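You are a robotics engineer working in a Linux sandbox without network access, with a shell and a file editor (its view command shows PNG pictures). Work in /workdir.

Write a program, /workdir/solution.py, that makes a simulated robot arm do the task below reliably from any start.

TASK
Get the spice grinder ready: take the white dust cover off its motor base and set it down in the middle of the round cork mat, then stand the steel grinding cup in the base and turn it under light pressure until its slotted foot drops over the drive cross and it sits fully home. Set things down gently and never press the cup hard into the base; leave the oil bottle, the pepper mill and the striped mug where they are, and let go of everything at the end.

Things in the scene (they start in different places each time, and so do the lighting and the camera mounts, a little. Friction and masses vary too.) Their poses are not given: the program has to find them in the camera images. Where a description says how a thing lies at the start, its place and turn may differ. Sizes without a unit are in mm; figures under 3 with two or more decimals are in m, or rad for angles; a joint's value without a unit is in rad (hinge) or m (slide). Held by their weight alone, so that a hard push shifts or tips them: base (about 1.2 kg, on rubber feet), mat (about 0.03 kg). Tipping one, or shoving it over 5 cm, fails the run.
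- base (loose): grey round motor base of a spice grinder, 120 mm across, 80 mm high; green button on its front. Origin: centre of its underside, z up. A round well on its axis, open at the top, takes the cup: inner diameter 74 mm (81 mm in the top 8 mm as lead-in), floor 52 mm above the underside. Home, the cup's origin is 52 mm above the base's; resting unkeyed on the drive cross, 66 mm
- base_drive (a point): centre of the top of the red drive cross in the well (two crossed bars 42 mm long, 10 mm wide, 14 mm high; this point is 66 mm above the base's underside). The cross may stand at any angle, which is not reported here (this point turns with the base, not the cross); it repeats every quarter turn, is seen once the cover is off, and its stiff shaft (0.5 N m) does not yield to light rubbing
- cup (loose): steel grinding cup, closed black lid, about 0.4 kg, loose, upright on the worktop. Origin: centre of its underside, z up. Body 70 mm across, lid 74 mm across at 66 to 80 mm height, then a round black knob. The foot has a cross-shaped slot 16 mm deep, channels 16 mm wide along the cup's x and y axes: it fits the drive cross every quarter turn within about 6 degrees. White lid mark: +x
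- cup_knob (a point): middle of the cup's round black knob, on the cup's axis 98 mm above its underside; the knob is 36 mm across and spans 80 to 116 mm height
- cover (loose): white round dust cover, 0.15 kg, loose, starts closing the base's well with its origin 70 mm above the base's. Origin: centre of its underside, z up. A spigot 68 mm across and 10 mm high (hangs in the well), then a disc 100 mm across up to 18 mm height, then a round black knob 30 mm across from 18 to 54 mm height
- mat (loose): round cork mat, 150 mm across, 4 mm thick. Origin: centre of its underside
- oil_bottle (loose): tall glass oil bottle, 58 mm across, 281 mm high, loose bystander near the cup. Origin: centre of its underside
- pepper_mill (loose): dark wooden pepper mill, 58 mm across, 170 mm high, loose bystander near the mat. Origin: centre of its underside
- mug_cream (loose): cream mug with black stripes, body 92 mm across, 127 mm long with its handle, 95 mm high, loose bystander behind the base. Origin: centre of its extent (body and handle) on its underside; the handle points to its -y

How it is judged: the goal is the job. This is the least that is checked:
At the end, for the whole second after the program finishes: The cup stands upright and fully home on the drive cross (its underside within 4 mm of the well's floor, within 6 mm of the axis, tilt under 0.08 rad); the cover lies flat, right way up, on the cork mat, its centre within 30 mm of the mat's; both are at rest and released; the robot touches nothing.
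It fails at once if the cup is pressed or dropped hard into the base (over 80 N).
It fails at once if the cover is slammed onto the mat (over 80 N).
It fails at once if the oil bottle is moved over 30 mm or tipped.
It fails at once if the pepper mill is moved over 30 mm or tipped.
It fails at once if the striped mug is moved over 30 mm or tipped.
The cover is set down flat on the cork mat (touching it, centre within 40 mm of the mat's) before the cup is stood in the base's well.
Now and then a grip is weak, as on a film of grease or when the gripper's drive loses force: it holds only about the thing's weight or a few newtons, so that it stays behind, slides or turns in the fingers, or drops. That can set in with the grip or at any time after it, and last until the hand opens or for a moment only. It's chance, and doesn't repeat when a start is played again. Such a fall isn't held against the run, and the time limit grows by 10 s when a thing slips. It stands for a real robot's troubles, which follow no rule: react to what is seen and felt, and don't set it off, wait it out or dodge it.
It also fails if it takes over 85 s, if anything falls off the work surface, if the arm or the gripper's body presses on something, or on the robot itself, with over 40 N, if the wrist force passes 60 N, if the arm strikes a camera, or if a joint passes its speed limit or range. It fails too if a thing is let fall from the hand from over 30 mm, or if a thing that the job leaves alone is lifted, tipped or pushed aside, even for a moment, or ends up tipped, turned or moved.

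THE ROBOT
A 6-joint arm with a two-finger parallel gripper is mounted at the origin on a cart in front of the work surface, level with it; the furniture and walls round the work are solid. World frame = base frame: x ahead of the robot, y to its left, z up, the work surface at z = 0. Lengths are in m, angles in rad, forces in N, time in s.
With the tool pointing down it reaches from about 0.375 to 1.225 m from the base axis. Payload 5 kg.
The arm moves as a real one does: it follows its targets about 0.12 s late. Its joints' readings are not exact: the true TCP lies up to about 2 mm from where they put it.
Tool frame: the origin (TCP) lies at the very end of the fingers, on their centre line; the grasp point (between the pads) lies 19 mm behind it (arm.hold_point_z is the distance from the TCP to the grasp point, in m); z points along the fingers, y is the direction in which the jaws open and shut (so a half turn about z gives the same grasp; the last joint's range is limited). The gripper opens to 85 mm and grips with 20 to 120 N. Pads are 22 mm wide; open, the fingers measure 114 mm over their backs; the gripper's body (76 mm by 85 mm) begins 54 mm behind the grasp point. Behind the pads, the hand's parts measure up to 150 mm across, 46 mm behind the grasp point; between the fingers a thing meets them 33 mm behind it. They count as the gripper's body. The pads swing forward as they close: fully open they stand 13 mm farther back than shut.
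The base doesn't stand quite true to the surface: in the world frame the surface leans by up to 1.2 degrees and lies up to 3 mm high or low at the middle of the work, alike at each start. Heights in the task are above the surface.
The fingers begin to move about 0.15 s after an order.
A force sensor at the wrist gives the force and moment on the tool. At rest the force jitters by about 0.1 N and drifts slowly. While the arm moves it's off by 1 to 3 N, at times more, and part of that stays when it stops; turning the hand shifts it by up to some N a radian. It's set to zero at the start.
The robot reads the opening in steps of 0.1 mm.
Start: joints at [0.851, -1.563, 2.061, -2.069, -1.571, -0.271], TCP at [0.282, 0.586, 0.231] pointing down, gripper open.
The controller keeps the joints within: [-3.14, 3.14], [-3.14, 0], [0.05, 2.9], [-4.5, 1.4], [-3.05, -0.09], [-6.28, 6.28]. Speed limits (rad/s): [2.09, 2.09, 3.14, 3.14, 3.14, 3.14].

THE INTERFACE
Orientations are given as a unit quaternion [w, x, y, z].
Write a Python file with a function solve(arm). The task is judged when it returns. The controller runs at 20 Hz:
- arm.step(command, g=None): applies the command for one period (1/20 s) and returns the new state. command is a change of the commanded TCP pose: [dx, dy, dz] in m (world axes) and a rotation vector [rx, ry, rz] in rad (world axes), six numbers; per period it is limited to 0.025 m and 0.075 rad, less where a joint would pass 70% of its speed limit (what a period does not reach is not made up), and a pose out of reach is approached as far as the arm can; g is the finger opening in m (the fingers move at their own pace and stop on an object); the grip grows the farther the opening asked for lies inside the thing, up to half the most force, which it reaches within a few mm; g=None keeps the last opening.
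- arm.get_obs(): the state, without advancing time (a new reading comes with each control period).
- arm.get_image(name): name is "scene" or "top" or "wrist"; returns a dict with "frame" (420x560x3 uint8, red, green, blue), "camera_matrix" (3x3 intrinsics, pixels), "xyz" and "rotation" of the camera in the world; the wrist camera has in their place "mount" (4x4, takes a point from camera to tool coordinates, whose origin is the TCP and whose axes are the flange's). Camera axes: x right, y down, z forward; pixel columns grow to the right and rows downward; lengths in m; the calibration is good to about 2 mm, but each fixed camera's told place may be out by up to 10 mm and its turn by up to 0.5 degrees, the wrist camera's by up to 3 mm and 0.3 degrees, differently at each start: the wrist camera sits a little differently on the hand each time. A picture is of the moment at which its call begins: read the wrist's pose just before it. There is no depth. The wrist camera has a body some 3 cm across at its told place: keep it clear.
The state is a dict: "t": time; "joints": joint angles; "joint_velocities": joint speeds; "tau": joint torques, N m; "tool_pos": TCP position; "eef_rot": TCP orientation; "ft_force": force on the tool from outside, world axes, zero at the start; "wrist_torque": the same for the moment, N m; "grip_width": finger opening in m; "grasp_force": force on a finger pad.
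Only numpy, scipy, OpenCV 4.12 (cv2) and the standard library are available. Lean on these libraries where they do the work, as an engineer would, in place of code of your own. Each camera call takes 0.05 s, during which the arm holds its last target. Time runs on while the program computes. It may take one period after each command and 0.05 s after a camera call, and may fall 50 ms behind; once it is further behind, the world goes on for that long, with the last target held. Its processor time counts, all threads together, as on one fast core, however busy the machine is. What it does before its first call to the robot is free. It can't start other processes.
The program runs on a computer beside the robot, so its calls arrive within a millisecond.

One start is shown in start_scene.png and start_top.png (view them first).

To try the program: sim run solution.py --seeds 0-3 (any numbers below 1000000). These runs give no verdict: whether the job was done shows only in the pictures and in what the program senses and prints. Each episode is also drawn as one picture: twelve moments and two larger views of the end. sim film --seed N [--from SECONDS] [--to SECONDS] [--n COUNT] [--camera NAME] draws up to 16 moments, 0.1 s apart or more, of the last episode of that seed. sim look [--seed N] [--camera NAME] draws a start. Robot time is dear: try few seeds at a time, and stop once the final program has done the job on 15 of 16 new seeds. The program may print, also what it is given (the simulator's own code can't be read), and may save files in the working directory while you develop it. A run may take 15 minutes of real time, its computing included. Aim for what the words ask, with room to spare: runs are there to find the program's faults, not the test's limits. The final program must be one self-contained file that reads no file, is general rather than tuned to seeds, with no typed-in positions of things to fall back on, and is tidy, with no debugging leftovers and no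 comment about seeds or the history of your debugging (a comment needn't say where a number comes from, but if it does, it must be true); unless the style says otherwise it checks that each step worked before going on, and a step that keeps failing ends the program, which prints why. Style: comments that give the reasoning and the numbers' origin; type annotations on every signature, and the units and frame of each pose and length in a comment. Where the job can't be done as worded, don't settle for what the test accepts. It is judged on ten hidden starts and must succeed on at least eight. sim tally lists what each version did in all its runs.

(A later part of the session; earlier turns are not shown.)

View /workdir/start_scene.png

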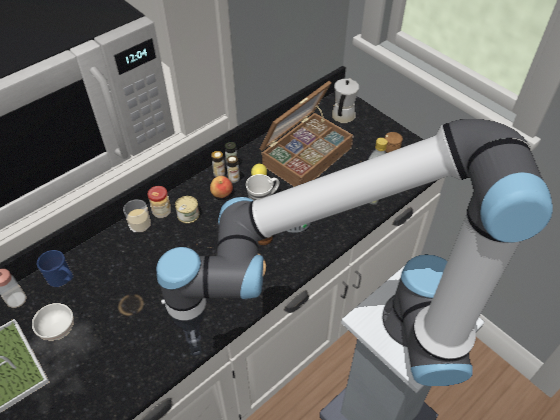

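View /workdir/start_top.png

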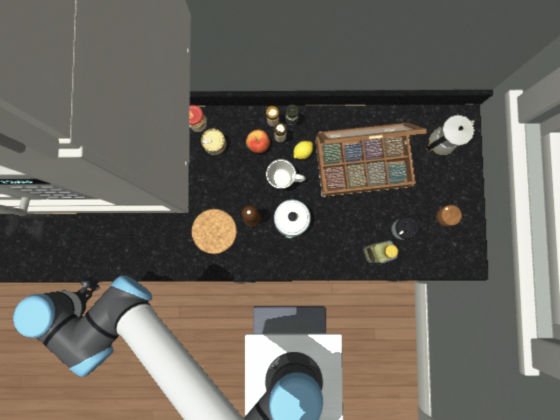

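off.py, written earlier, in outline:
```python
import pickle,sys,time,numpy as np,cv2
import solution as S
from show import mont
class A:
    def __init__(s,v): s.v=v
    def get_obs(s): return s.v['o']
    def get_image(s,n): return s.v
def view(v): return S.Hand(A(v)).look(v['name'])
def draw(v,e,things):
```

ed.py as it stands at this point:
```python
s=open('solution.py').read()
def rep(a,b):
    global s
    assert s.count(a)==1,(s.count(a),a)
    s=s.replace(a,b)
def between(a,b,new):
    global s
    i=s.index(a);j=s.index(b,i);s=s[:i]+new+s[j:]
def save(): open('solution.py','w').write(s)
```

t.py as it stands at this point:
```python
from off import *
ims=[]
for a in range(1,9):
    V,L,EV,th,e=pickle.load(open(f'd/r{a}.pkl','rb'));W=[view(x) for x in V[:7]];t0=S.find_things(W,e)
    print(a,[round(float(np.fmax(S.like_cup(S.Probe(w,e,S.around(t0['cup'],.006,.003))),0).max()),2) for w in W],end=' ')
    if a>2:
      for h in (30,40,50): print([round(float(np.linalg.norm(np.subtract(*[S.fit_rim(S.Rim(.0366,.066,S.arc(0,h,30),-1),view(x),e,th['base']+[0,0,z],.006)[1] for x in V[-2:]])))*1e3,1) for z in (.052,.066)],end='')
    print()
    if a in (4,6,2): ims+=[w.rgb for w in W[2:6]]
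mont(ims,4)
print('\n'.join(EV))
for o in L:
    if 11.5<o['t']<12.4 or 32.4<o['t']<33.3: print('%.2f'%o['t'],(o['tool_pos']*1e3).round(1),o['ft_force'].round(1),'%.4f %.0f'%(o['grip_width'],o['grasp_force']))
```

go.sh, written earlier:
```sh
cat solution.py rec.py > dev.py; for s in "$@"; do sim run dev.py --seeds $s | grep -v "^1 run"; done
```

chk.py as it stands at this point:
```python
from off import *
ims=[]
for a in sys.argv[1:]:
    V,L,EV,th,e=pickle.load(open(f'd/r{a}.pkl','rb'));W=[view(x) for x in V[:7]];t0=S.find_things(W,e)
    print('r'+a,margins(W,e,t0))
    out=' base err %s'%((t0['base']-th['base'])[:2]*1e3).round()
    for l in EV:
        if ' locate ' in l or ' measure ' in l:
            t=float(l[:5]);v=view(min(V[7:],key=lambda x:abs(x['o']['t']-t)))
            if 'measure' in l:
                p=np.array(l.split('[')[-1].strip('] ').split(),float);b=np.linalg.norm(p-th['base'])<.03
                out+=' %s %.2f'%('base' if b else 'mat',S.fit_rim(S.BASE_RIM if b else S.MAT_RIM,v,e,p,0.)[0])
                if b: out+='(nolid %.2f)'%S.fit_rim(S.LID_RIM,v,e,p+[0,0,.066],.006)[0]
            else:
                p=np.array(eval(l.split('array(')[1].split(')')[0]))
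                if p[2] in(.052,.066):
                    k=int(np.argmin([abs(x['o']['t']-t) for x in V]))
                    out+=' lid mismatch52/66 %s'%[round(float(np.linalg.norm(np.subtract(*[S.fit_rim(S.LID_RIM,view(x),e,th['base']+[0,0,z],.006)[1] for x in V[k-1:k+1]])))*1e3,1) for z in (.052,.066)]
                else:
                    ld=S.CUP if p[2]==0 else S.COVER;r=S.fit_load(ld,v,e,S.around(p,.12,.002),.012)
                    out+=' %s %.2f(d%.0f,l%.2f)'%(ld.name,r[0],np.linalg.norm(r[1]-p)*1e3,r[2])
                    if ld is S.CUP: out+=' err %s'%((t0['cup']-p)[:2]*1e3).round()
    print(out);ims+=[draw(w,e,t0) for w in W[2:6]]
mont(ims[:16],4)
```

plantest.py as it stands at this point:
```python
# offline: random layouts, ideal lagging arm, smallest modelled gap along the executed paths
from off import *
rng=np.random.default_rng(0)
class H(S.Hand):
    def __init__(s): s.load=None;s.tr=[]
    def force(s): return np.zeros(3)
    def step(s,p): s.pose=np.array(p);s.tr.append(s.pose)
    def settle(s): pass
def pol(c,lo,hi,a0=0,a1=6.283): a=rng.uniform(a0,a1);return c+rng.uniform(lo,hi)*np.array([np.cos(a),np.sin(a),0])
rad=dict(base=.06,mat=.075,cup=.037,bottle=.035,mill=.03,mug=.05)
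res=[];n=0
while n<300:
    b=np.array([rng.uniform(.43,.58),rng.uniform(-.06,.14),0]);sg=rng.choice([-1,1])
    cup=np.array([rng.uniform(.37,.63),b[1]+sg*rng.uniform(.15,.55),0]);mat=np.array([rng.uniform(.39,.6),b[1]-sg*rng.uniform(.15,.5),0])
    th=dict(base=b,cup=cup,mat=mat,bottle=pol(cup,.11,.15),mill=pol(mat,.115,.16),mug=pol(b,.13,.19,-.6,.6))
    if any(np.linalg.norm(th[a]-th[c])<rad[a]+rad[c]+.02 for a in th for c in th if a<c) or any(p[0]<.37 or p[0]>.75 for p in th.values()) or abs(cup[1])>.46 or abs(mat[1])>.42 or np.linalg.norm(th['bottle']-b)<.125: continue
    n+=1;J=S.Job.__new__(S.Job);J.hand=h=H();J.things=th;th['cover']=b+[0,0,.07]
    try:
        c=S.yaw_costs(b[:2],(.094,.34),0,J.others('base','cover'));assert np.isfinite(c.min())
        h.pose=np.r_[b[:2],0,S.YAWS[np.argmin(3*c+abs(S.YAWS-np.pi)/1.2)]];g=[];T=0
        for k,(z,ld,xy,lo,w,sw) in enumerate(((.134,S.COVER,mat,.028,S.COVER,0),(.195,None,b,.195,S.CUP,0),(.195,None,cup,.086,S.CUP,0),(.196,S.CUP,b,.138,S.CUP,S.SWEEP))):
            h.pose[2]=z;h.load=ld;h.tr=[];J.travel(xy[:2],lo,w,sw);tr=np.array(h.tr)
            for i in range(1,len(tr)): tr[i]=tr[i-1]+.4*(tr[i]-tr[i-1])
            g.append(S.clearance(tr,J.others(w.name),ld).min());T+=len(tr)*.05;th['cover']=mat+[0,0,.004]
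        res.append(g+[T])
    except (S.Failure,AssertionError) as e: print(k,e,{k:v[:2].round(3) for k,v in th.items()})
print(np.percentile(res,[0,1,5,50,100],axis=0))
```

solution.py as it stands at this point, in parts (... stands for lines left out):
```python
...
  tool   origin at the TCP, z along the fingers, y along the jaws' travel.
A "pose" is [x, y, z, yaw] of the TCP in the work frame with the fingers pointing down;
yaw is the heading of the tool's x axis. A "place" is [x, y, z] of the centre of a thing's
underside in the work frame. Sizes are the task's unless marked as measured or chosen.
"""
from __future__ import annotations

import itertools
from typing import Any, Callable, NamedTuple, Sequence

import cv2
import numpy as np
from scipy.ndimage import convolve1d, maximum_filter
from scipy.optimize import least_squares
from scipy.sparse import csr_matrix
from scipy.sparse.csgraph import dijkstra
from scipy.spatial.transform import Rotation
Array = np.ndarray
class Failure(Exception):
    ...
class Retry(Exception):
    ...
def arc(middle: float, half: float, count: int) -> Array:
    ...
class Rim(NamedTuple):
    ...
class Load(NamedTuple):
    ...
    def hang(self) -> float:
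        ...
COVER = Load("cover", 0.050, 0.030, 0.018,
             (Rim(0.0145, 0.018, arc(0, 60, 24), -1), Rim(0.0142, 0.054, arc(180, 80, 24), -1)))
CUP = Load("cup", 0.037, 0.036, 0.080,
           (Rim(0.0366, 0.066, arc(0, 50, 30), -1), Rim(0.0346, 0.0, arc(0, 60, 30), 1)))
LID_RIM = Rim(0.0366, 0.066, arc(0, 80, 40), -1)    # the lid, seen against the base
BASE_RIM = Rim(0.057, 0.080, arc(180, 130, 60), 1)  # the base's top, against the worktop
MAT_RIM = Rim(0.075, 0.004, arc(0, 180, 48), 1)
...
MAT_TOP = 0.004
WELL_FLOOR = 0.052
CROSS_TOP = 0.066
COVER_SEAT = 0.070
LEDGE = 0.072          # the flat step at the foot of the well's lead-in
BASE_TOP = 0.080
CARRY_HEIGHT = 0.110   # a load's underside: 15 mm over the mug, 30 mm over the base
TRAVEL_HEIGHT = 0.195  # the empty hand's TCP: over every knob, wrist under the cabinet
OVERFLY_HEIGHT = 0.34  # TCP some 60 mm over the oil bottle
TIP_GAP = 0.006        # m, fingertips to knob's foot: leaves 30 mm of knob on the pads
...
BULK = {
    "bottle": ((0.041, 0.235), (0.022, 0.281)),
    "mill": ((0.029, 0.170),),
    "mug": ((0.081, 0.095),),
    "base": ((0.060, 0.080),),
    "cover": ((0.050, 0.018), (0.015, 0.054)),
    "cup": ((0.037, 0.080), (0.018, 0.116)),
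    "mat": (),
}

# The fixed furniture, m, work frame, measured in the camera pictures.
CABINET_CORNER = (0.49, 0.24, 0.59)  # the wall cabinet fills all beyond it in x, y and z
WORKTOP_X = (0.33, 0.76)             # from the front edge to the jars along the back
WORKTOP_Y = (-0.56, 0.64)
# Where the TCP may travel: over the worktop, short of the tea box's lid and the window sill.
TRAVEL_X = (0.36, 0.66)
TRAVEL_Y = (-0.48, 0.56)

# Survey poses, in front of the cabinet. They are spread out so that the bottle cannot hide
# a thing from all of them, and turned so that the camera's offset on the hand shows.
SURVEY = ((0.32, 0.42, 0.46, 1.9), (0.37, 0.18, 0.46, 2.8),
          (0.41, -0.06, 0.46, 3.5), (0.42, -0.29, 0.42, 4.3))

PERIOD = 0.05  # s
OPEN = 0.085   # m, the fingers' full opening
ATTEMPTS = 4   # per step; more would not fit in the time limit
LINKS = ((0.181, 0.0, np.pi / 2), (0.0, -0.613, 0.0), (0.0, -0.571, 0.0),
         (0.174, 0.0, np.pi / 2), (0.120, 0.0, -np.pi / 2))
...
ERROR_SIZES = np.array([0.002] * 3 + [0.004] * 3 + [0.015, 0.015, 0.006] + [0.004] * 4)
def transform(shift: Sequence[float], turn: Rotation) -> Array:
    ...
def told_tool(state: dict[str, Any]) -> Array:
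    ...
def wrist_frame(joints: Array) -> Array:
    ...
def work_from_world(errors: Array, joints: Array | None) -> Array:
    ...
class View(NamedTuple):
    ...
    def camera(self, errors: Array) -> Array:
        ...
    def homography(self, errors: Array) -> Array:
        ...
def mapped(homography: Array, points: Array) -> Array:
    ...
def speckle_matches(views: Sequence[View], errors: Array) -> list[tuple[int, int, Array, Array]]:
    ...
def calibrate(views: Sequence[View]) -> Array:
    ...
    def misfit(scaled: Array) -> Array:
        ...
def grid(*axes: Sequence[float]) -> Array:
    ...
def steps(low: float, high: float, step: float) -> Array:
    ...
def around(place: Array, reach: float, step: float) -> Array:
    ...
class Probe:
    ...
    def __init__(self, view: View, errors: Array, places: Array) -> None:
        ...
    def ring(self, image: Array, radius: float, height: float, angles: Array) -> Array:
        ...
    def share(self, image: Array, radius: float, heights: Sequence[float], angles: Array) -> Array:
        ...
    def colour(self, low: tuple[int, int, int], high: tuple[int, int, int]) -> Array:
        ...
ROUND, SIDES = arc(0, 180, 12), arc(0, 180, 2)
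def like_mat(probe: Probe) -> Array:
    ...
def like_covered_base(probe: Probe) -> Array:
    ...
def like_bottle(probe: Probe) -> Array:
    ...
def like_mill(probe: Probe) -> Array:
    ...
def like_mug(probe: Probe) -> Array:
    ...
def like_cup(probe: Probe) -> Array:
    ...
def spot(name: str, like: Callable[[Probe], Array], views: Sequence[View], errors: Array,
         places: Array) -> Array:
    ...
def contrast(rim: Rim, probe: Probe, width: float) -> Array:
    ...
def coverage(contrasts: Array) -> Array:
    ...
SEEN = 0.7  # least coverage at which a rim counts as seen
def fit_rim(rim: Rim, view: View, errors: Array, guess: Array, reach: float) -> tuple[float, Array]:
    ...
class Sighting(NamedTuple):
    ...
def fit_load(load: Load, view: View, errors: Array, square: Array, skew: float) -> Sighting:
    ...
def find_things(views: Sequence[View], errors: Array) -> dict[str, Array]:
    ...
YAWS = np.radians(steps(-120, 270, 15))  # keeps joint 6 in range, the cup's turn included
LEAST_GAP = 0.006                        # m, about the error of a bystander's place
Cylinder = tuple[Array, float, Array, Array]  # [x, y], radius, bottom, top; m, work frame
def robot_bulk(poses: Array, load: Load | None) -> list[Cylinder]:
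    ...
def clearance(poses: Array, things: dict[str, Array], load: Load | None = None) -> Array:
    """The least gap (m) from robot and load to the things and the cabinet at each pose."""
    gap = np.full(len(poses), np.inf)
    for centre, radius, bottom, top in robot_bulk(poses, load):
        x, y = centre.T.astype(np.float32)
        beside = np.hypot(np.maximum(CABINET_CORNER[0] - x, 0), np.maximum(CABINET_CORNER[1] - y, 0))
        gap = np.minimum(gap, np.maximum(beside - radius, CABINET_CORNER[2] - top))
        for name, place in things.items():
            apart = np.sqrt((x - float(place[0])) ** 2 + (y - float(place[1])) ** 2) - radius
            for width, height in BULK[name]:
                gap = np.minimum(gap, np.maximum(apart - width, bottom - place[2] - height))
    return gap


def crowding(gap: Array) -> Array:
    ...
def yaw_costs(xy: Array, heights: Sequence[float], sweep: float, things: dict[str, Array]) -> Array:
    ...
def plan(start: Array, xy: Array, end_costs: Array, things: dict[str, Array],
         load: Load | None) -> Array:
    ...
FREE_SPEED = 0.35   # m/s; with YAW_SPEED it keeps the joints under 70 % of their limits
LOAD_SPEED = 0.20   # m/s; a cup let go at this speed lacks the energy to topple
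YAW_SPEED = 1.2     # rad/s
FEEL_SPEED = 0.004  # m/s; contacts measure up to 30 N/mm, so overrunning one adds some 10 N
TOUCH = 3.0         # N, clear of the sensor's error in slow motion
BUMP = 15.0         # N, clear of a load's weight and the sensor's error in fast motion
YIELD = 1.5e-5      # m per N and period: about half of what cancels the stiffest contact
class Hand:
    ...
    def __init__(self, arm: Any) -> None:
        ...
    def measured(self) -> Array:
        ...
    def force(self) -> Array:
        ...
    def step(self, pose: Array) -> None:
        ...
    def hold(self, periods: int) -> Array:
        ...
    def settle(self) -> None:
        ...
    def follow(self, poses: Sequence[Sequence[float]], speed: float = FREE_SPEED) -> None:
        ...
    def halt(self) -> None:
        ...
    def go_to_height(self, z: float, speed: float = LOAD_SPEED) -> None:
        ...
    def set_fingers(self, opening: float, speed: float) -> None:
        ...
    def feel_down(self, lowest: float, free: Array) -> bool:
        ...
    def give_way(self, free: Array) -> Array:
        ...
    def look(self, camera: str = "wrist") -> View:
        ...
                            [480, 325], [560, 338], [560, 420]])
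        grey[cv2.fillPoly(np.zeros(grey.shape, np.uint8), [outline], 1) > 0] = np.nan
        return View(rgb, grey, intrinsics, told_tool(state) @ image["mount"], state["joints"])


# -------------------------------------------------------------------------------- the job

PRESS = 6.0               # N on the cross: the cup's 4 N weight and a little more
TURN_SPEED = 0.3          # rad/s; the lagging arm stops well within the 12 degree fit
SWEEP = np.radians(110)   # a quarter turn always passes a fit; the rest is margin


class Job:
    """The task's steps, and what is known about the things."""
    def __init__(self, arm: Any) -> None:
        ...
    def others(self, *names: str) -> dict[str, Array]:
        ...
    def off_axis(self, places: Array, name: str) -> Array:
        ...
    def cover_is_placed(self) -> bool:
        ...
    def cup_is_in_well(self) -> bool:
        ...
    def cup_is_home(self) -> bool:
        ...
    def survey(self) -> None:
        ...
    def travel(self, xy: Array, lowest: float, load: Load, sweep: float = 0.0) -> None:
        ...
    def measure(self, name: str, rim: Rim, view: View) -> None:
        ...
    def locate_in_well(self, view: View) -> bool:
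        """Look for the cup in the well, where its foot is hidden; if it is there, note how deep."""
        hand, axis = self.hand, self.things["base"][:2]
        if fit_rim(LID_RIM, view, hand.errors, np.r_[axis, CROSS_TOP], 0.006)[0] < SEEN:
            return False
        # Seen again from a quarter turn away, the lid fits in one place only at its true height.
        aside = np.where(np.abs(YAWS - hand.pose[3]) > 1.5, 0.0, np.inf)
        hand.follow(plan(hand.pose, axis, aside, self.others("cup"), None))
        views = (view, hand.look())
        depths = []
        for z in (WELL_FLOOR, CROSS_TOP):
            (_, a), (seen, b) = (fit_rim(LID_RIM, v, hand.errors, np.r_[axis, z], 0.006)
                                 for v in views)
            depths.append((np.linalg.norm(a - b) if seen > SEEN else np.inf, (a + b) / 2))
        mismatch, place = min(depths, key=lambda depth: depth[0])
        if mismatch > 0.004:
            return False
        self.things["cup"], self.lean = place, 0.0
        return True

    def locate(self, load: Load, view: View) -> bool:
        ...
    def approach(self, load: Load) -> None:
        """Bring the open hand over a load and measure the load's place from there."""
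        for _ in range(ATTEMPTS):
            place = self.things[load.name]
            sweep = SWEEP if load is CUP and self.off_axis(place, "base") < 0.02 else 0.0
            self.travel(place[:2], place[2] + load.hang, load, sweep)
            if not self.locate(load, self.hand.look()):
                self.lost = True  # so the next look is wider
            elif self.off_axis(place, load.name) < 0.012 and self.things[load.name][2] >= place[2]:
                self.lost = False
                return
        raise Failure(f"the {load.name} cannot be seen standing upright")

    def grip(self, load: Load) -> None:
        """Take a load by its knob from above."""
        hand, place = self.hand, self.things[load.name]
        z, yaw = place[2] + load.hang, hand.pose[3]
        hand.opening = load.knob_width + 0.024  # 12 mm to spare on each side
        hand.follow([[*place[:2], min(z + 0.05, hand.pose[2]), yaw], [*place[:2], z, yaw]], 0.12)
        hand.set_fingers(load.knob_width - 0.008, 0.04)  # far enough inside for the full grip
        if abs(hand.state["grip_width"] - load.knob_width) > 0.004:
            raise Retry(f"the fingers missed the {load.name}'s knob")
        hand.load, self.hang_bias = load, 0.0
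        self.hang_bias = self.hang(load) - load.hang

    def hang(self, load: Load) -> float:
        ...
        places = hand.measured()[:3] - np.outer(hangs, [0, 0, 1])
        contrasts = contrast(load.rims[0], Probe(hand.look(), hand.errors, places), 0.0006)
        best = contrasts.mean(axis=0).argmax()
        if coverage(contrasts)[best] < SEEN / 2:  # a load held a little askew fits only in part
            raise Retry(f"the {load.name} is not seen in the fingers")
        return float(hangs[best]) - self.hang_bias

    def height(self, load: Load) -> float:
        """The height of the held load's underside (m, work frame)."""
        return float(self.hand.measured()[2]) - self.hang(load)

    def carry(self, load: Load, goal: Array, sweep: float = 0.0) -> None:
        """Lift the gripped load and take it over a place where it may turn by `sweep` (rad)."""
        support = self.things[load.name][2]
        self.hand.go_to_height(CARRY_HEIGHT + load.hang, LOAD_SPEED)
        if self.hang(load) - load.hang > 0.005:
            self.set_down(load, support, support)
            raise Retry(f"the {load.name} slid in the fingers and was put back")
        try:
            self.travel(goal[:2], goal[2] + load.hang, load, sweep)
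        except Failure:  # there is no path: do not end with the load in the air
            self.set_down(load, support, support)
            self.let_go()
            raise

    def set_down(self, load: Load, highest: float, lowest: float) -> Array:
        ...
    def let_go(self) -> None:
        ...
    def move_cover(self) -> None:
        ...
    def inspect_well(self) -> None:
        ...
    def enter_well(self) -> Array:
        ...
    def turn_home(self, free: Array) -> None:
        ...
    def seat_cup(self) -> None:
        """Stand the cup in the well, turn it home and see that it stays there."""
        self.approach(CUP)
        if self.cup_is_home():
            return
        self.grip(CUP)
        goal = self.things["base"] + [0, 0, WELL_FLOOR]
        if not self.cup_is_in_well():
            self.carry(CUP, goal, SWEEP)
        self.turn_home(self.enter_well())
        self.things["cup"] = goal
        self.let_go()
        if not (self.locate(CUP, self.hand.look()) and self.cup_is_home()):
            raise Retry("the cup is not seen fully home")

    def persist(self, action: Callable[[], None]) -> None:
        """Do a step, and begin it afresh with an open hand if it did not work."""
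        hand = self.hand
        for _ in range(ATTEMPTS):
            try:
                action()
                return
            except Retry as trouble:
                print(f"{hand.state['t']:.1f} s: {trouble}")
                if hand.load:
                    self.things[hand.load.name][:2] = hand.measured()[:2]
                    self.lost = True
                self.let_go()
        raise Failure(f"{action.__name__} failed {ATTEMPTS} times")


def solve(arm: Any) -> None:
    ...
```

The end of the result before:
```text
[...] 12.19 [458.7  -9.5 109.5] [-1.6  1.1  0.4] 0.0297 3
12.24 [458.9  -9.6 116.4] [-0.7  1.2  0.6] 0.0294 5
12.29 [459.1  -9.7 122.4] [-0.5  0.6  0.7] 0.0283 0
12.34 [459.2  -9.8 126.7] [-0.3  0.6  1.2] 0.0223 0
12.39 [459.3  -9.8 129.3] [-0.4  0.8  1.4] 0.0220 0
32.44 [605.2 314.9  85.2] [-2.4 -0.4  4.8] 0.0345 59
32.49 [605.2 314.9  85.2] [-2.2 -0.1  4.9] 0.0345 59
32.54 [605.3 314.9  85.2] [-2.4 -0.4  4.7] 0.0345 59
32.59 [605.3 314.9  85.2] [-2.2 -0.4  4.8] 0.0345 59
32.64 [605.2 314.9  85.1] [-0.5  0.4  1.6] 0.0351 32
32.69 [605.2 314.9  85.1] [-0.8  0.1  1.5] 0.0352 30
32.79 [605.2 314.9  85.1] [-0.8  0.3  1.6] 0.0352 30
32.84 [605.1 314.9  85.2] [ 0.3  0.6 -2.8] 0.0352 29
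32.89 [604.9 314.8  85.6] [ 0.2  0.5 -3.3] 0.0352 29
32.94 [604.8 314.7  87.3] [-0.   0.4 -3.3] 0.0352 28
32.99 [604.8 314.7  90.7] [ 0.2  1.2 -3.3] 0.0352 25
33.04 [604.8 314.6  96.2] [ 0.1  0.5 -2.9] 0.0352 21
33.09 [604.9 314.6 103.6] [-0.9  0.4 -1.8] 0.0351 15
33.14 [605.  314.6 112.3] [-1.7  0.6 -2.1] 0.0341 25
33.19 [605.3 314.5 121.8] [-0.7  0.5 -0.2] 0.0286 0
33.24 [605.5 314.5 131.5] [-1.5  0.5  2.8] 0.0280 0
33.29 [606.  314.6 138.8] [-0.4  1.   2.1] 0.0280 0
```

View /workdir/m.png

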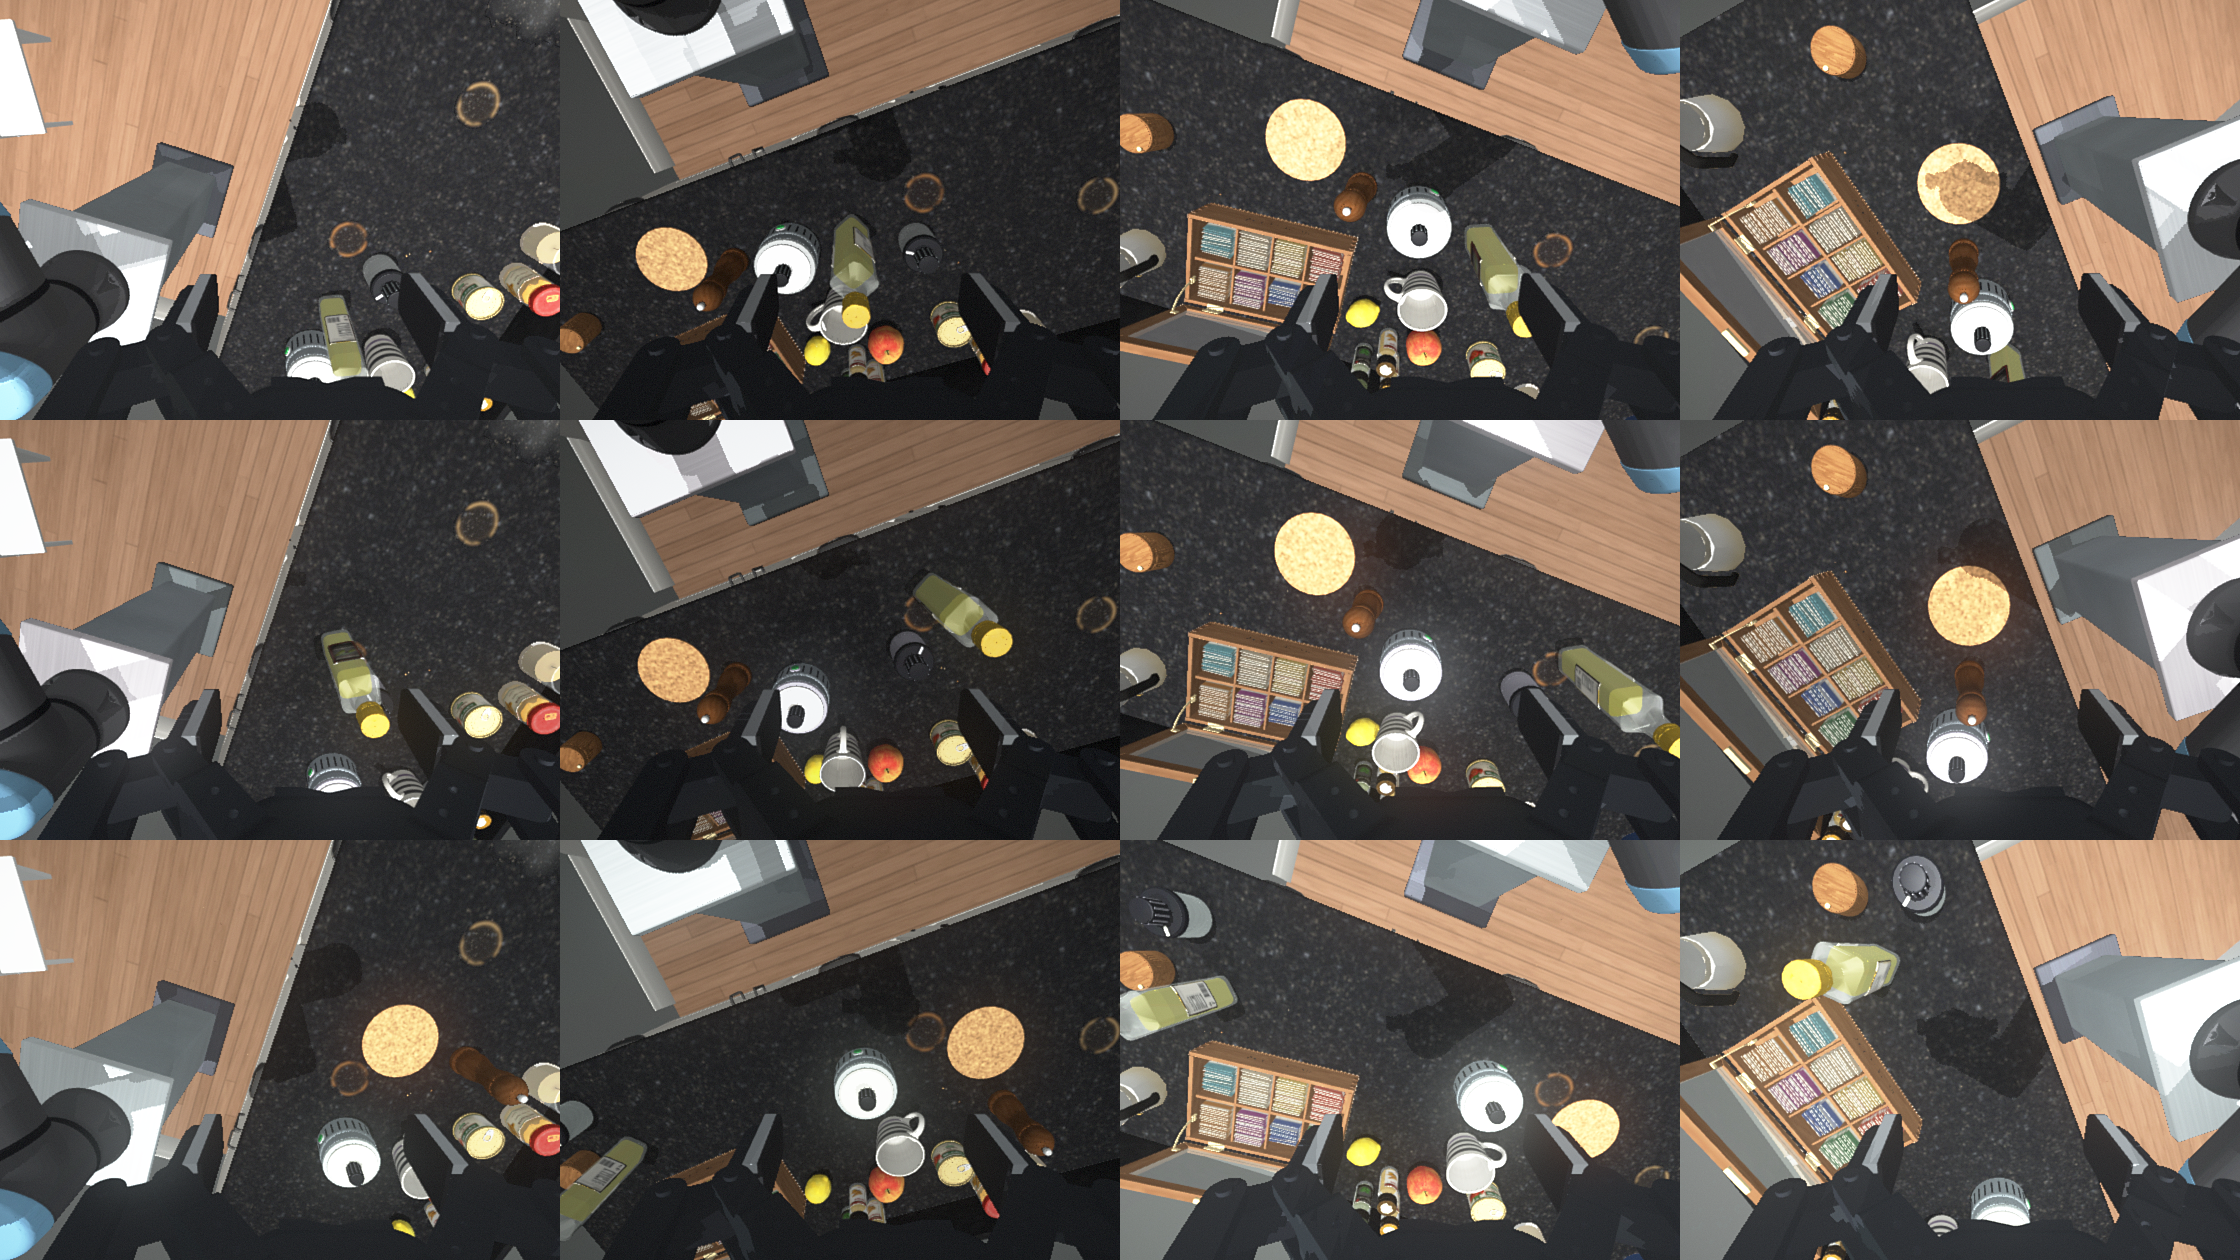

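```bash
cd /workdir; cat > vis.py <<'E'
from off import *
from scipy.spatial.transform import Rotation as R
V=pickle.load(open('d/r3.pkl','rb'))[0];w=view(V[2]);M=V[2]['mount'];K=w.intrinsics;okm=~np.isnan(w.grey)
rng=np.random.default_rng(1);N=5000
cup=np.c_[rng.uniform(.37,.63,N),np.where(rng.random(N)<.5,rng.uniform(.12,.47,N),rng.uniform(-.5,-.12,N))]
a=rng.uniform(0,6.28,N);bot=cup+rng.uniform(.115,.15,N)[:,None]*np.c_[np.cos(a),np.sin(a)]
k=(bot[:,0]>.36)&((cup[:,1]>0)|((bot[:,0]<.59)&(cup[:,0]<.59)));cup,bot=cup[k],bot[k]
def cam(p): return S.transform(p[:3],R.from_euler('xz',[np.pi,p[3]]))@M
def inview(C,P):
    q=(K@np.linalg.inv(C)[:3]@np.c_[P,np.ones(len(P))].T);u,v=(q[:2]/q[2]).round().astype(int)
    return (u>=0)&(u<560)&(v>=0)&(v<420)&okm[v.clip(0,419),u.clip(0,559)]
def sees(p):
    C=cam(p);t=C[:2,3]-cup;d=np.linalg.norm(t,axis=1);t/=d[:,None];s=t[:,::-1]*[-1,1];ok=d>.14
    for f,l,z in ((.044,0,0),(.02,.035,0),(.02,-.035,0),(.02,.03,.08),(.02,-.03,.08),(0,0,.116)): ok&=inview(C,np.c_[cup+f*t+l*s,d*0+z])
    b=bot-cup;al=(b*t).sum(1);return ok&~((al>0)&(abs((b*s).sum(1))<.055)&((al-.07)/np.maximum(d-.04,.01)*C[2,3]<.26))
def cap(p): return inview(cam(p),np.c_[bot,bot[:,0]*0+.27])
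def rate(P):
    n=sum(sees(p)*1 for p in P);m=sum(cap(p)*1 for p in P);return np.array([(n==0).mean(),(n<2).mean(),(m==0).mean(),(m<2).mean()])
def cost(P):
    d=np.diff(np.vstack([[.28,.586,.34,1.12],P,[.5,.05,.34,3.14]]),axis=0);T=np.maximum(np.linalg.norm(d[:,:3],axis=1)/.35,abs(d[:,3])/1.2).sum()
    return rate(P)@[10,1,5,.3]+.02*T
print(rate(np.array(S.SURVEY)))
P=np.array([(.34,.48,.48,2.2),(.36,.3,.48,2.8),(.42,.1,.48,3.1),(.44,-.1,.48,3.4),(.40,-.32,.48,3.8)]);c=cost(P)
for i in range(2500):
    Q=P.copy();j=rng.integers(5);Q[j]+=rng.normal(size=4)*[.03,.04,.03,.25];Q[:,2]=Q[:,2].clip(.40,.5);Q[:,1]=Q[:,1].clip(-.42,.62);Q[:,3]=Q[:,3].clip(1,4.5)
    Q[:,0]=np.minimum(Q[:,0],np.where(Q[:,1]>.09,.34,.55));Q=Q.round(2)
    if (np.hypot(Q[:,0],Q[:,1])<.41).any() or np.ptp(Q[:,3])<1.9: continue
    d=cost(Q)
    if d<c or i<3: P,c=Q,d
print(P,rate(P),c)
E
python3 vis.py
```

```text
[0.053  0.3148 0.2149 0.5408]
[[ 0.34  0.48  0.48  2.2 ]
 [ 0.36  0.3   0.48  2.8 ]
 [ 0.42  0.1   0.48  3.1 ]
 [ 0.44 -0.1   0.48  3.4 ]
 [ 0.4  -0.32  0.48  3.8 ]] [0.0169 0.1357 0.0745 0.3063] 0.8571093900534352
```

```bash
cd /workdir; sed -i 's/^P=np.array.*/P=np.array([(.34,.5,.48,2.0),(.34,.45,.48,2.8),(.34,.25,.48,2.8),(.46,.05,.48,3.1),(.44,-.15,.48,3.4),(.42,-.34,.48,4.1)]);c=cost(P)/; s/integers(5)/integers(6)/; s/ or i<3//' vis.py; python3 vis.py
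```

```text
[0.053  0.3148 0.2149 0.5408]
[[ 0.34  0.4   0.5   1.98]
 [ 0.34  0.51  0.5   1.96]
 [ 0.34  0.24  0.5   3.33]
 [ 0.53  0.04  0.5   2.67]
 [ 0.36 -0.27  0.5   3.3 ]
 [ 0.28 -0.32  0.5   3.89]] [0.     0.0416 0.0055 0.1555] 0.23155232596499947
```

```bash
cd /workdir; python3 - <<'E'
from ed import *
between('# Survey poses','PERIOD =','''# Survey poses, clear of the cabinet. They are spread out so that bottle and fingers do not
# hide a thing from all of them, and turned so that the camera's offset on the hand shows.
SURVEY = ((0.34, 0.51, 0.50, 1.95), (0.34, 0.40, 0.50, 2.05), (0.34, 0.23, 0.50, 3.25),
          (0.51, 0.01, 0.50, 2.7), (0.36, -0.25, 0.50, 3.3), (0.30, -0.33, 0.46, 3.95))

''')
rep('''WORKTOP_X = (0.33''','''SILL_Y = -0.59                       # the window's sill and wall lie to the right of it
WORKTOP_X = (0.33''')
rep('''over the worktop, short of the tea box's lid and the window sill.''','''over the worktop, short of the tall clutter along its back.''')
rep("TRAVEL_Y = (-0.48, 0.56)","TRAVEL_Y = (-0.52, 0.56)")
rep('''CABINET_CORNER[2] - top))
''','''CABINET_CORNER[2] - top))
        gap = np.minimum(gap, y - radius - SILL_Y)
''')
rep('''        # Seen again from a quarter turn away, the lid fits in one place only at its true height.
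''','''        # Seen again from a quarter turn away, the lid's near edge gives the same place only at
        # its true height (measured: within about 1 mm, and some 3 mm apart if 14 mm wrong).
''')
rep("(fit_rim(LID_RIM, v, hand.errors","(fit_rim(CUP.rims[0], v, hand.errors")
between('''        hand.set_fingers(load.knob_width - 0.008''','''        hand.load, self.hang_bias''','''        for _ in range(ATTEMPTS):
            hand.set_fingers(load.knob_width - 0.008, 0.04)  # far enough inside for a full grip
            if abs(hand.state["grip_width"] - load.knob_width) > 0.004:
                raise Retry(f"the fingers missed the {load.name}'s knob")
            if hand.state["grasp_force"] > FIRM:
                break
            print(f"{hand.state['t']:.1f} s: the grip on the {load.name} feels weak")
            hand.set_fingers(load.knob_width + 0.024, 0.15)
        else:
            raise Retry(f"the {load.name} could not be gripped firmly")
''')
rep('''        if self.hang(load) - load.hang > 0.005:''','''        if self.hang(load) - load.hang > 0.005 or self.hand.state["grasp_force"] < FIRM:''')
rep('''slid in the fingers and was put back''','''was not held fast and was put back''')
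rep('''PRESS = 6.0 ''','''FIRM = 45.0               # N on a pad; a sound grip reads about 60
PRESS = 6.0 ''')
save()
E
cat > t.py <<'E'
exec(open('vis.py').read().split('P=np.array([(')[0])
P=np.vstack([[.282,.586,.34,1.12],S.SURVEY]);print([S.clearance(np.linspace(a,b,30),{}).min().round(3) for a,b in zip(P,P[1:])])
E
python3 t.py; sed -i 's/S.fit_rim(S.LID_RIM,view(x)/S.fit_rim(S.CUP.rims[0],view(x)/' chk.py; sed -i 's/abs(cup\[1\])>.46/cup[1]>.46 or cup[1]<-.5/' plantest.py; python3 plantest.py | cut -c1-250; sed -n '/^class Job/,$p' solution.py | head -150; awk 'length>100' solution.py
```

```text
[0.0023 0.0475 0.0215 0.1986]
[np.float64(0.076), np.float64(0.076), np.float64(0.078), np.float64(0.062), np.float64(0.157), np.float64(0.166)]
2 there is no clear path to [0.624 0.417] {'base': array([0.553, 0.105]), 'cup': array([0.624, 0.417]), 'mat': array([ 0.472, -0.354]), 'bottle': array([0.539, 0.539]), 'mill': array([ 0.591, -0.437]), 'mug': array([0.676, 0.17 ]), 'cover': array([ 0
2 there is no clear path to [0.594 0.455] {'base': array([ 0.55, -0.01]), 'cup': array([0.594, 0.455]), 'mat': array([ 0.407, -0.231]), 'bottle': array([0.491, 0.53 ]), 'mill': array([ 0.485, -0.364]), 'mug': array([0.666, 0.069]), 'cover': array([ 0
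[[ 0.0099  0.0124  0.0124  0.0099  4.65  ]
 [ 0.015   0.0124  0.0124  0.0116  5.197 ]
 [ 0.015   0.0171  0.013   0.0118  5.6   ]
 [ 0.0275  0.045   0.0373  0.027   7.55  ]
 [ 0.03    0.0801  0.0624  0.03   11.6   ]]
class Job:
    """The task's steps, and what is known about the things."""

    def __init__(self, arm: Any) -> None:
        self.hand = Hand(arm)
        self.things: dict[str, Array] = {}  # places
        self.lost = False     # whether the load being worked on left the hand unplanned
        self.lean = 0.0       # rad, how far it leaned when last seen
        self.hang_bias = 0.0  # m, what hang() would misread on the present grip

    def others(self, *names: str) -> dict[str, Array]:
        """The places of all things but the named ones."""
        return {name: place for name, place in self.things.items() if name not in names}

    def off_axis(self, places: Array, name: str) -> Array:
        """The level distance (m) of one or more places from a thing's axis."""
        return np.linalg.norm(places[..., :2] - self.things[name][:2], axis=-1)

    def cover_is_placed(self) -> bool:
        """Whether the cover was last seen flat and within 8 mm of the mat's middle."""
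        return bool(self.off_axis(self.things["cover"], "mat") < 0.008 and self.lean < 0.1)

    def cup_is_in_well(self) -> bool:
        """Whether the cup was last seen with its foot in the well."""
        return bool(WELL_FLOOR <= self.things["cup"][2] <= CROSS_TOP)

    def cup_is_home(self) -> bool:
        """Whether the cup was last seen on the well's floor."""
        return bool(abs(self.things["cup"][2] - WELL_FLOOR) < 0.001)

    def survey(self) -> None:
        """Calibrate, find the things, and come down to travel height over the base."""
        hand = self.hand
        top = hand.look("top")  # the arm starts out of this camera's way
        views = [hand.look()]
        hand.go_to_height(OVERFLY_HEIGHT, FREE_SPEED)
        for pose in SURVEY:
            hand.follow([pose])
            views.append(hand.look())
        hand.errors = calibrate(views)
        self.things = find_things(views + [top, hand.look("scene")], hand.errors)

        xy = self.things["base"][:2]
        heights = (COVER_SEAT + COVER.hang, OVERFLY_HEIGHT)
        costs = yaw_costs(xy, heights, 0.0, self.others("base", "cover"))
        if not np.isfinite(costs.min()):
            raise Failure("there is no room for the hand over the base")
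        yaw = YAWS[np.argmin(3 * costs + np.abs(YAWS - np.pi) / YAW_SPEED)]
        hand.follow([[*xy, OVERFLY_HEIGHT, yaw], [*xy, TRAVEL_HEIGHT, yaw]])
        self.measure("base", BASE_RIM, hand.look())

    def travel(self, xy: Array, lowest: float, load: Load, sweep: float = 0.0) -> None:
        """Go level to [x, y], turned so that the TCP can sink to `lowest` (m, work frame).

        `load` is what the hand is to work on there and `sweep` (rad) how far it may turn there.
        """
        hand, standing = self.hand, self.others(load.name)
        beside = self.others(load.name, "base") if self.off_axis(xy, "base") < 0.06 else standing
        costs = yaw_costs(xy, (lowest, TRAVEL_HEIGHT), sweep, beside)
        hand.follow(plan(hand.pose, xy, costs, standing, hand.load),
                    LOAD_SPEED if hand.load else FREE_SPEED)

    def measure(self, name: str, rim: Rim, view: View) -> None:
        """Refine the base's or the mat's place in a picture from straight above it."""
        seen, self.things[name] = fit_rim(rim, view, self.hand.errors, self.things[name], 0.02)
        if seen < SEEN:
            raise Failure(f"the {name}'s rim cannot be made out")

    def locate_in_well(self, view: View) -> bool:
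        """Look for the cup in the well, where its foot is hidden; if it is there, note how deep."""
        hand, axis = self.hand, self.things["base"][:2]
        if fit_rim(LID_RIM, view, hand.errors, np.r_[axis, CROSS_TOP], 0.006)[0] < SEEN:
            return False
        # Seen again from a quarter turn away, the lid's near edge gives the same place only at
        # its true height (measured: within about 1 mm, and some 3 mm apart if 14 mm wrong).
        aside = np.where(np.abs(YAWS - hand.pose[3]) > 1.5, 0.0, np.inf)
        hand.follow(plan(hand.pose, axis, aside, self.others("cup"), None))
        views = (view, hand.look())
        depths = []
        for z in (WELL_FLOOR, CROSS_TOP):
            (_, a), (seen, b) = (fit_rim(CUP.rims[0], v, hand.errors, np.r_[axis, z], 0.006)
                                 for v in views)
            depths.append((np.linalg.norm(a - b) if seen > SEEN else np.inf, (a + b) / 2))
        mismatch, place = min(depths, key=lambda depth: depth[0])
        if mismatch > 0.004:
            return False
        self.things["cup"], self.lean = place, 0.0
        return True

    def locate(self, load: Load, view: View) -> bool:
        """Look for a load near its last known place; if it is seen, note where."""
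        last = self.things[load.name]
        if load is CUP and self.off_axis(last, "base") < 0.06 and self.locate_in_well(view):
            return True
        reach, skew = (0.12, 0.012) if self.lost else (0.02, 0.0)  # m; a fall may tilt it
        square = around(last, reach, 0.002)
        # One picture gives no depth, so each trial place stands on whatever is under it.
        from_base = self.off_axis(square, "base")
        square[:, 2] = np.select(
            [from_base < 0.009, from_base < 0.06, self.off_axis(square, "mat") < 0.09],
            [COVER_SEAT, BASE_TOP, MAT_TOP], 0.0)
        sighting = fit_load(load, view, self.hand.errors, square, skew)
        if sighting.coverage < SEEN:
            return False
        self.things[load.name], self.lean = sighting.place, sighting.lean
        return True

    def approach(self, load: Load) -> None:
        """Bring the open hand over a load and measure the load's place from there."""
        for _ in range(ATTEMPTS):
            place = self.things[load.name]
            sweep = SWEEP if load is CUP and self.off_axis(place, "base") < 0.02 else 0.0
            self.travel(place[:2], place[2] + load.hang, load, sweep)
            if not self.locate(load, self.hand.look()):
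                self.lost = True  # so the next look is wider
            elif self.off_axis(place, load.name) < 0.012 and self.things[load.name][2] >= place[2]:
                self.lost = False
                return
        raise Failure(f"the {load.name} cannot be seen standing upright")

    def grip(self, load: Load) -> None:
        """Take a load by its knob from above."""
        hand, place = self.hand, self.things[load.name]
        z, yaw = place[2] + load.hang, hand.pose[3]
        hand.opening = load.knob_width + 0.024  # 12 mm to spare on each side
        hand.follow([[*place[:2], min(z + 0.05, hand.pose[2]), yaw], [*place[:2], z, yaw]], 0.12)
        for _ in range(ATTEMPTS):
            hand.set_fingers(load.knob_width - 0.008, 0.04)  # far enough inside for a full grip
            if abs(hand.state["grip_width"] - load.knob_width) > 0.004:
                raise Retry(f"the fingers missed the {load.name}'s knob")
            if hand.state["grasp_force"] > FIRM:
                break
            print(f"{hand.state['t']:.1f} s: the grip on the {load.name} feels weak")
            hand.set_fingers(load.knob_width + 0.024, 0.15)
        else:
            raise Retry(f"the {load.name} could not be gripped firmly")
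        hand.load, self.hang_bias = load, 0.0
        self.hang_bias = self.hang(load) - load.hang

    def hang(self, load: Load) -> float:
        """How far (m) the held load's underside is seen below the TCP: it may have slid."""
        hand = self.hand
        hangs = load.hang + steps(-0.020, 0.040, 0.0005)  # the knob's length, and a margin
        places = hand.measured()[:3] - np.outer(hangs, [0, 0, 1])
        contrasts = contrast(load.rims[0], Probe(hand.look(), hand.errors, places), 0.0006)
        best = contrasts.mean(axis=0).argmax()
        if coverage(contrasts)[best] < SEEN / 2:  # a load held a little askew fits only in part
            raise Retry(f"the {load.name} is not seen in the fingers")
        return float(hangs[best]) - self.hang_bias

        beside = np.hypot(np.maximum(CABINET_CORNER[0] - x, 0), np.maximum(CABINET_CORNER[1] - y, 0))
```

```bash
cd /workdir; python3 - <<'E'
from ed import *
rep('''        beside = np.hypot(np.maximum(CABINET_CORNER[0] - x, 0), np.maximum(CABINET_CORNER[1] - y, 0))
''','''        beside = np.hypot((CABINET_CORNER[0] - x).clip(0), (CABINET_CORNER[1] - y).clip(0))
''')
rep('''if self.off_axis(xy, "base") < 0.06 else standing''','''if lowest > BASE_TOP else standing''')
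between('''        for _ in range(ATTEMPTS):
            place = self.things''','''        raise Failure(f"the {load.name} cannot be seen''','''        searching = self.lost
        for _ in range(ATTEMPTS):
            place = self.things[load.name]
            if searching:
                self.travel(place[:2], TRAVEL_HEIGHT, load)
            else:
                sweep = SWEEP if load is CUP and self.cup_is_in_well() else 0.0
                self.travel(place[:2], place[2] + load.hang, load, sweep)
            if not self.locate(load, self.hand.look()):
                self.lost = searching = True  # so the next look is wider
            elif searching or self.off_axis(place, load.name) > 0.012:
                searching = False  # go right over it and look again
            else:
                self.lost = False
                return
''')
rep('''        self.hang_bias = 0.0  # m, what hang() would misread on the present grip
''','''        self.hang_bias = 0.0  # m, what hang() would misread on the present grip
        self.last_hang = 0.0  # m, what it last read
''')
rep("hand.load, self.hang_bias = load, 0.0","hand.load, self.hang_bias, self.last_hang = load, 0.0, load.hang")
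rep('''        self.hang_bias = self.hang(load) - load.hang
''','''        self.hang_bias, self.last_hang = self.hang(load) - load.hang, load.hang
''')
between('''        if coverage(contrasts)[best] < SEEN / 2''','''    def height''','''        if coverage(contrasts)[best] > SEEN / 2:  # a load held a little askew fits only in part
            self.last_hang = float(hangs[best]) - self.hang_bias
        return self.last_hang

''')
rep('''                    self.lost = True
                self.let_go()''','''                    self.lost = True
                    with contextlib.suppress(Retry):  # if it is still held, do not let it fall
                        hand.feel_down(hand.load.knob_foot, hand.hold(4))
                self.let_go()''')
rep("import itertools","import contextlib\nimport itertools")
rep('''        self.grip(CUP)
        goal = self.things["base"] + [0, 0, WELL_FLOOR]
        if not self.cup_is_in_well():
            self.carry''','''        goal = self.things["base"] + [0, 0, WELL_FLOOR]
        if self.cup_is_in_well():  # the hand turned to look at it: find room for the sweep again
            self.travel(goal[:2], WELL_FLOOR + CUP.hang, CUP, SWEEP)
            self.grip(CUP)
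        else:
            self.grip(CUP)
            self.carry''')
save()
E
sed -i 's/V\[:7\]/V[:9]/; s/V\[7:\]/V[9:]/; s/W\[2:6\]/W[3:7]/' chk.py ev.py; sh go.sh 100 101 102 103 104 105 | grep -v drawn; python3 chk.py 9 10 11 12 13 14
```

```text
seed 100: ran (49.24 s, 0.49 s of it while the program computed)
  peaks (forces smoothed over 0.04 s; joint_speed as a share of its limit): {'wrist_N': 8.53, 'joint_speed': 0.51}
  printed:
    Done: the cover is on the mat and the cup is home.
    saved r9
seed 101: ran (48.27 s, 0.52 s of it while the program computed)
  peaks (forces smoothed over 0.04 s; joint_speed as a share of its limit): {'wrist_N': 10.75, 'joint_speed': 0.51}
  printed:
    Done: the cover is on the mat and the cup is home.
    saved r10
seed 102: ran (51.94 s, 0.49 s of it while the program computed)
  peaks (forces smoothed over 0.04 s; joint_speed as a share of its limit): {'wrist_N': 11.63, 'joint_speed': 0.51}
  printed:
    15.1 s: the grip on the cover feels weak
    Done: the cover is on the mat and the cup is home.
    saved r11
seed 103: ran (53.61 s, 0.51 s of it while the program computed)
  peaks (forces smoothed over 0.04 s; joint_speed as a share of its limit): {'wrist_N': 6.12, 'joint_speed': 0.51}
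  printed:
    Done: the cover is on the mat and the cup is home.
    saved r12
seed 104: ran (49.43 s, 0.48 s of it while the program computed)
  peaks (forces smoothed over 0.04 s; joint_speed as a share of its limit): {'wrist_N': 7.07, 'joint_speed': 0.51}
  printed:
    15.2 s: the grip on the cover feels weak
    Done: the cover is on the mat and the cup is home.
    saved r13
seed 105: ran (48.79 s, 0.49 s of it while the program computed)
  peaks (forces smoothed over 0.04 s; joint_speed as a share of its limit): {'wrist_N': 10.4, 'joint_speed': 0.51}
  printed:
    Done: the cover is on the mat and the cup is home.
    saved r14
r9 base(0.542,0.026) 2.0/0.4@0.72,0.08  mat(0.506,0.277) 5.5/0.9@0.52,0.23  bottle(0.500,-0.193) 2.9/0.6@0.72,-0.05  mill(0.640,0.259) 3.4/0.5@0.53,-0.52  mug(0.676,0.078) 2.0/0.5@0.44,-0.18  cup(0.540,-0.314) 1.9/0.6@0.72,0.16  
 base err [-4.  2.] base 1.00(nolid 0.13) cover 0.97(d0,l0.00) mat 1.00 cover 0.96(d0,l0.00) base 1.00(nolid 0.27) cup 0.93(d0,l0.00) err [-2.  0.] lid mismatch52/66 [0.4, 1.0]
r10 base(0.551,-0.024) 3.0/0.5@0.73,0.02  mat(0.401,-0.288) 3.7/0.7@0.43,-0.33  bottle(0.617,0.267) 3.4/0.7@0.73,-0.03  mill(0.519,-0.331) 3.5/0.6@0.71,-0.17  mug(0.679,0.016) 2.0/0.4@0.45,-0.15  cup(0.489,0.316) 4.6/0.3@0.62,-0.48  
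 base err [-1.  0.] base 1.00(nolid 0.13) cover 1.00(d0,l0.00) mat 1.00 cover 1.00(d0,l0.00) base 1.00(nolid 0.41) cup 0.97(d0,l0.00) err [2. 1.] lid mismatch52/66 [0.0, 0.7]
r11 base(0.539,0.054) 3.0/0.5@0.73,0.06  mat(0.416,0.286) 3.8/0.9@0.75,-0.06  bottle(0.483,-0.425) 3.0/0.9@0.74,-0.03  mill(0.485,0.401) 4.4/0.6@0.72,-0.16  mug(0.676,0.081) 1.8/0.5@0.44,-0.15  cup(0.396,-0.320) 2.5/0.3@0.38,0.55  
 base err [0. 1.] base 1.00(nolid 0.14) cover 1.00(d0,l0.00) mat 1.00 cover 1.00(d0,l0.00) base 1.00(nolid 0.24) cup 0.94(d0,l0.00) err [-2. -0.] lid mismatch52/66 [0.0, 0.8]
r12 base(0.528,0.088) 1.7/0.5@0.68,0.16  mat(0.497,-0.376) 2.3/0.9@0.70,-0.14  bottle(0.458,0.209) 3.8/0.7@0.73,-0.01  mill(0.606,-0.458) 3.0/0.8@0.46,-0.28  mug(0.659,0.116) 2.8/0.4@0.46,-0.19  cup(0.570,0.280) 4.3/0.4@0.71,0.19  
 base err [-0.  1.] base 1.00(nolid 0.15) cover 0.97(d0,l0.00) mat 0.99 cover 0.98(d0,l0.00) base 1.00(nolid 0.36) cup 0.99(d0,l0.00) err [-2. -4.] lid mismatch52/66 [0.2, 0.9]
r13 base(0.537,0.046) 2.2/0.4@0.73,0.06  mat(0.514,0.398) 5.0/1.0@0.65,-0.16  bottle(0.493,-0.383) 3.5/0.8@0.71,-0.03  mill(0.636,0.343) 2.6/0.7@0.53,-0.50  mug(0.666,0.057) 1.5/0.4@0.73,-0.51  cup(0.405,-0.278) 2.1/0.2@0.59,0.01  
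 base err [-1.  2.] base 0.95(nolid 0.04) cover 0.98(d0,l0.00) mat 0.99 cover 0.95(d0,l0.00) base 0.97(nolid 0.23) cup 0.97(d0,l0.00) err [-0.  1.] lid mismatch52/66 [0.4, 0.6]
r14 base(0.467,-0.008) 4.1/0.4@0.64,0.06  mat(0.433,0.323) 4.2/1.0@0.49,0.32  bottle(0.500,-0.400) 2.7/0.7@0.74,-0.01  mill(0.570,0.306) 5.9/0.5@0.63,-0.10  mug(0.601,0.042) 1.8/0.5@0.45,-0.17  cup(0.486,-0.263) 2.9/0.4@0.38,0.55  
 base err [-2. -1.] base 1.00(nolid 0.18) cover 1.00(d0,l0.00) mat 1.00 cover 1.00(d0,l0.00) base 1.00(nolid 0.28) cup 0.97(d0,l0.00) err [-1.  1.] lid mismatch52/66 [0.4, 1.0]
```

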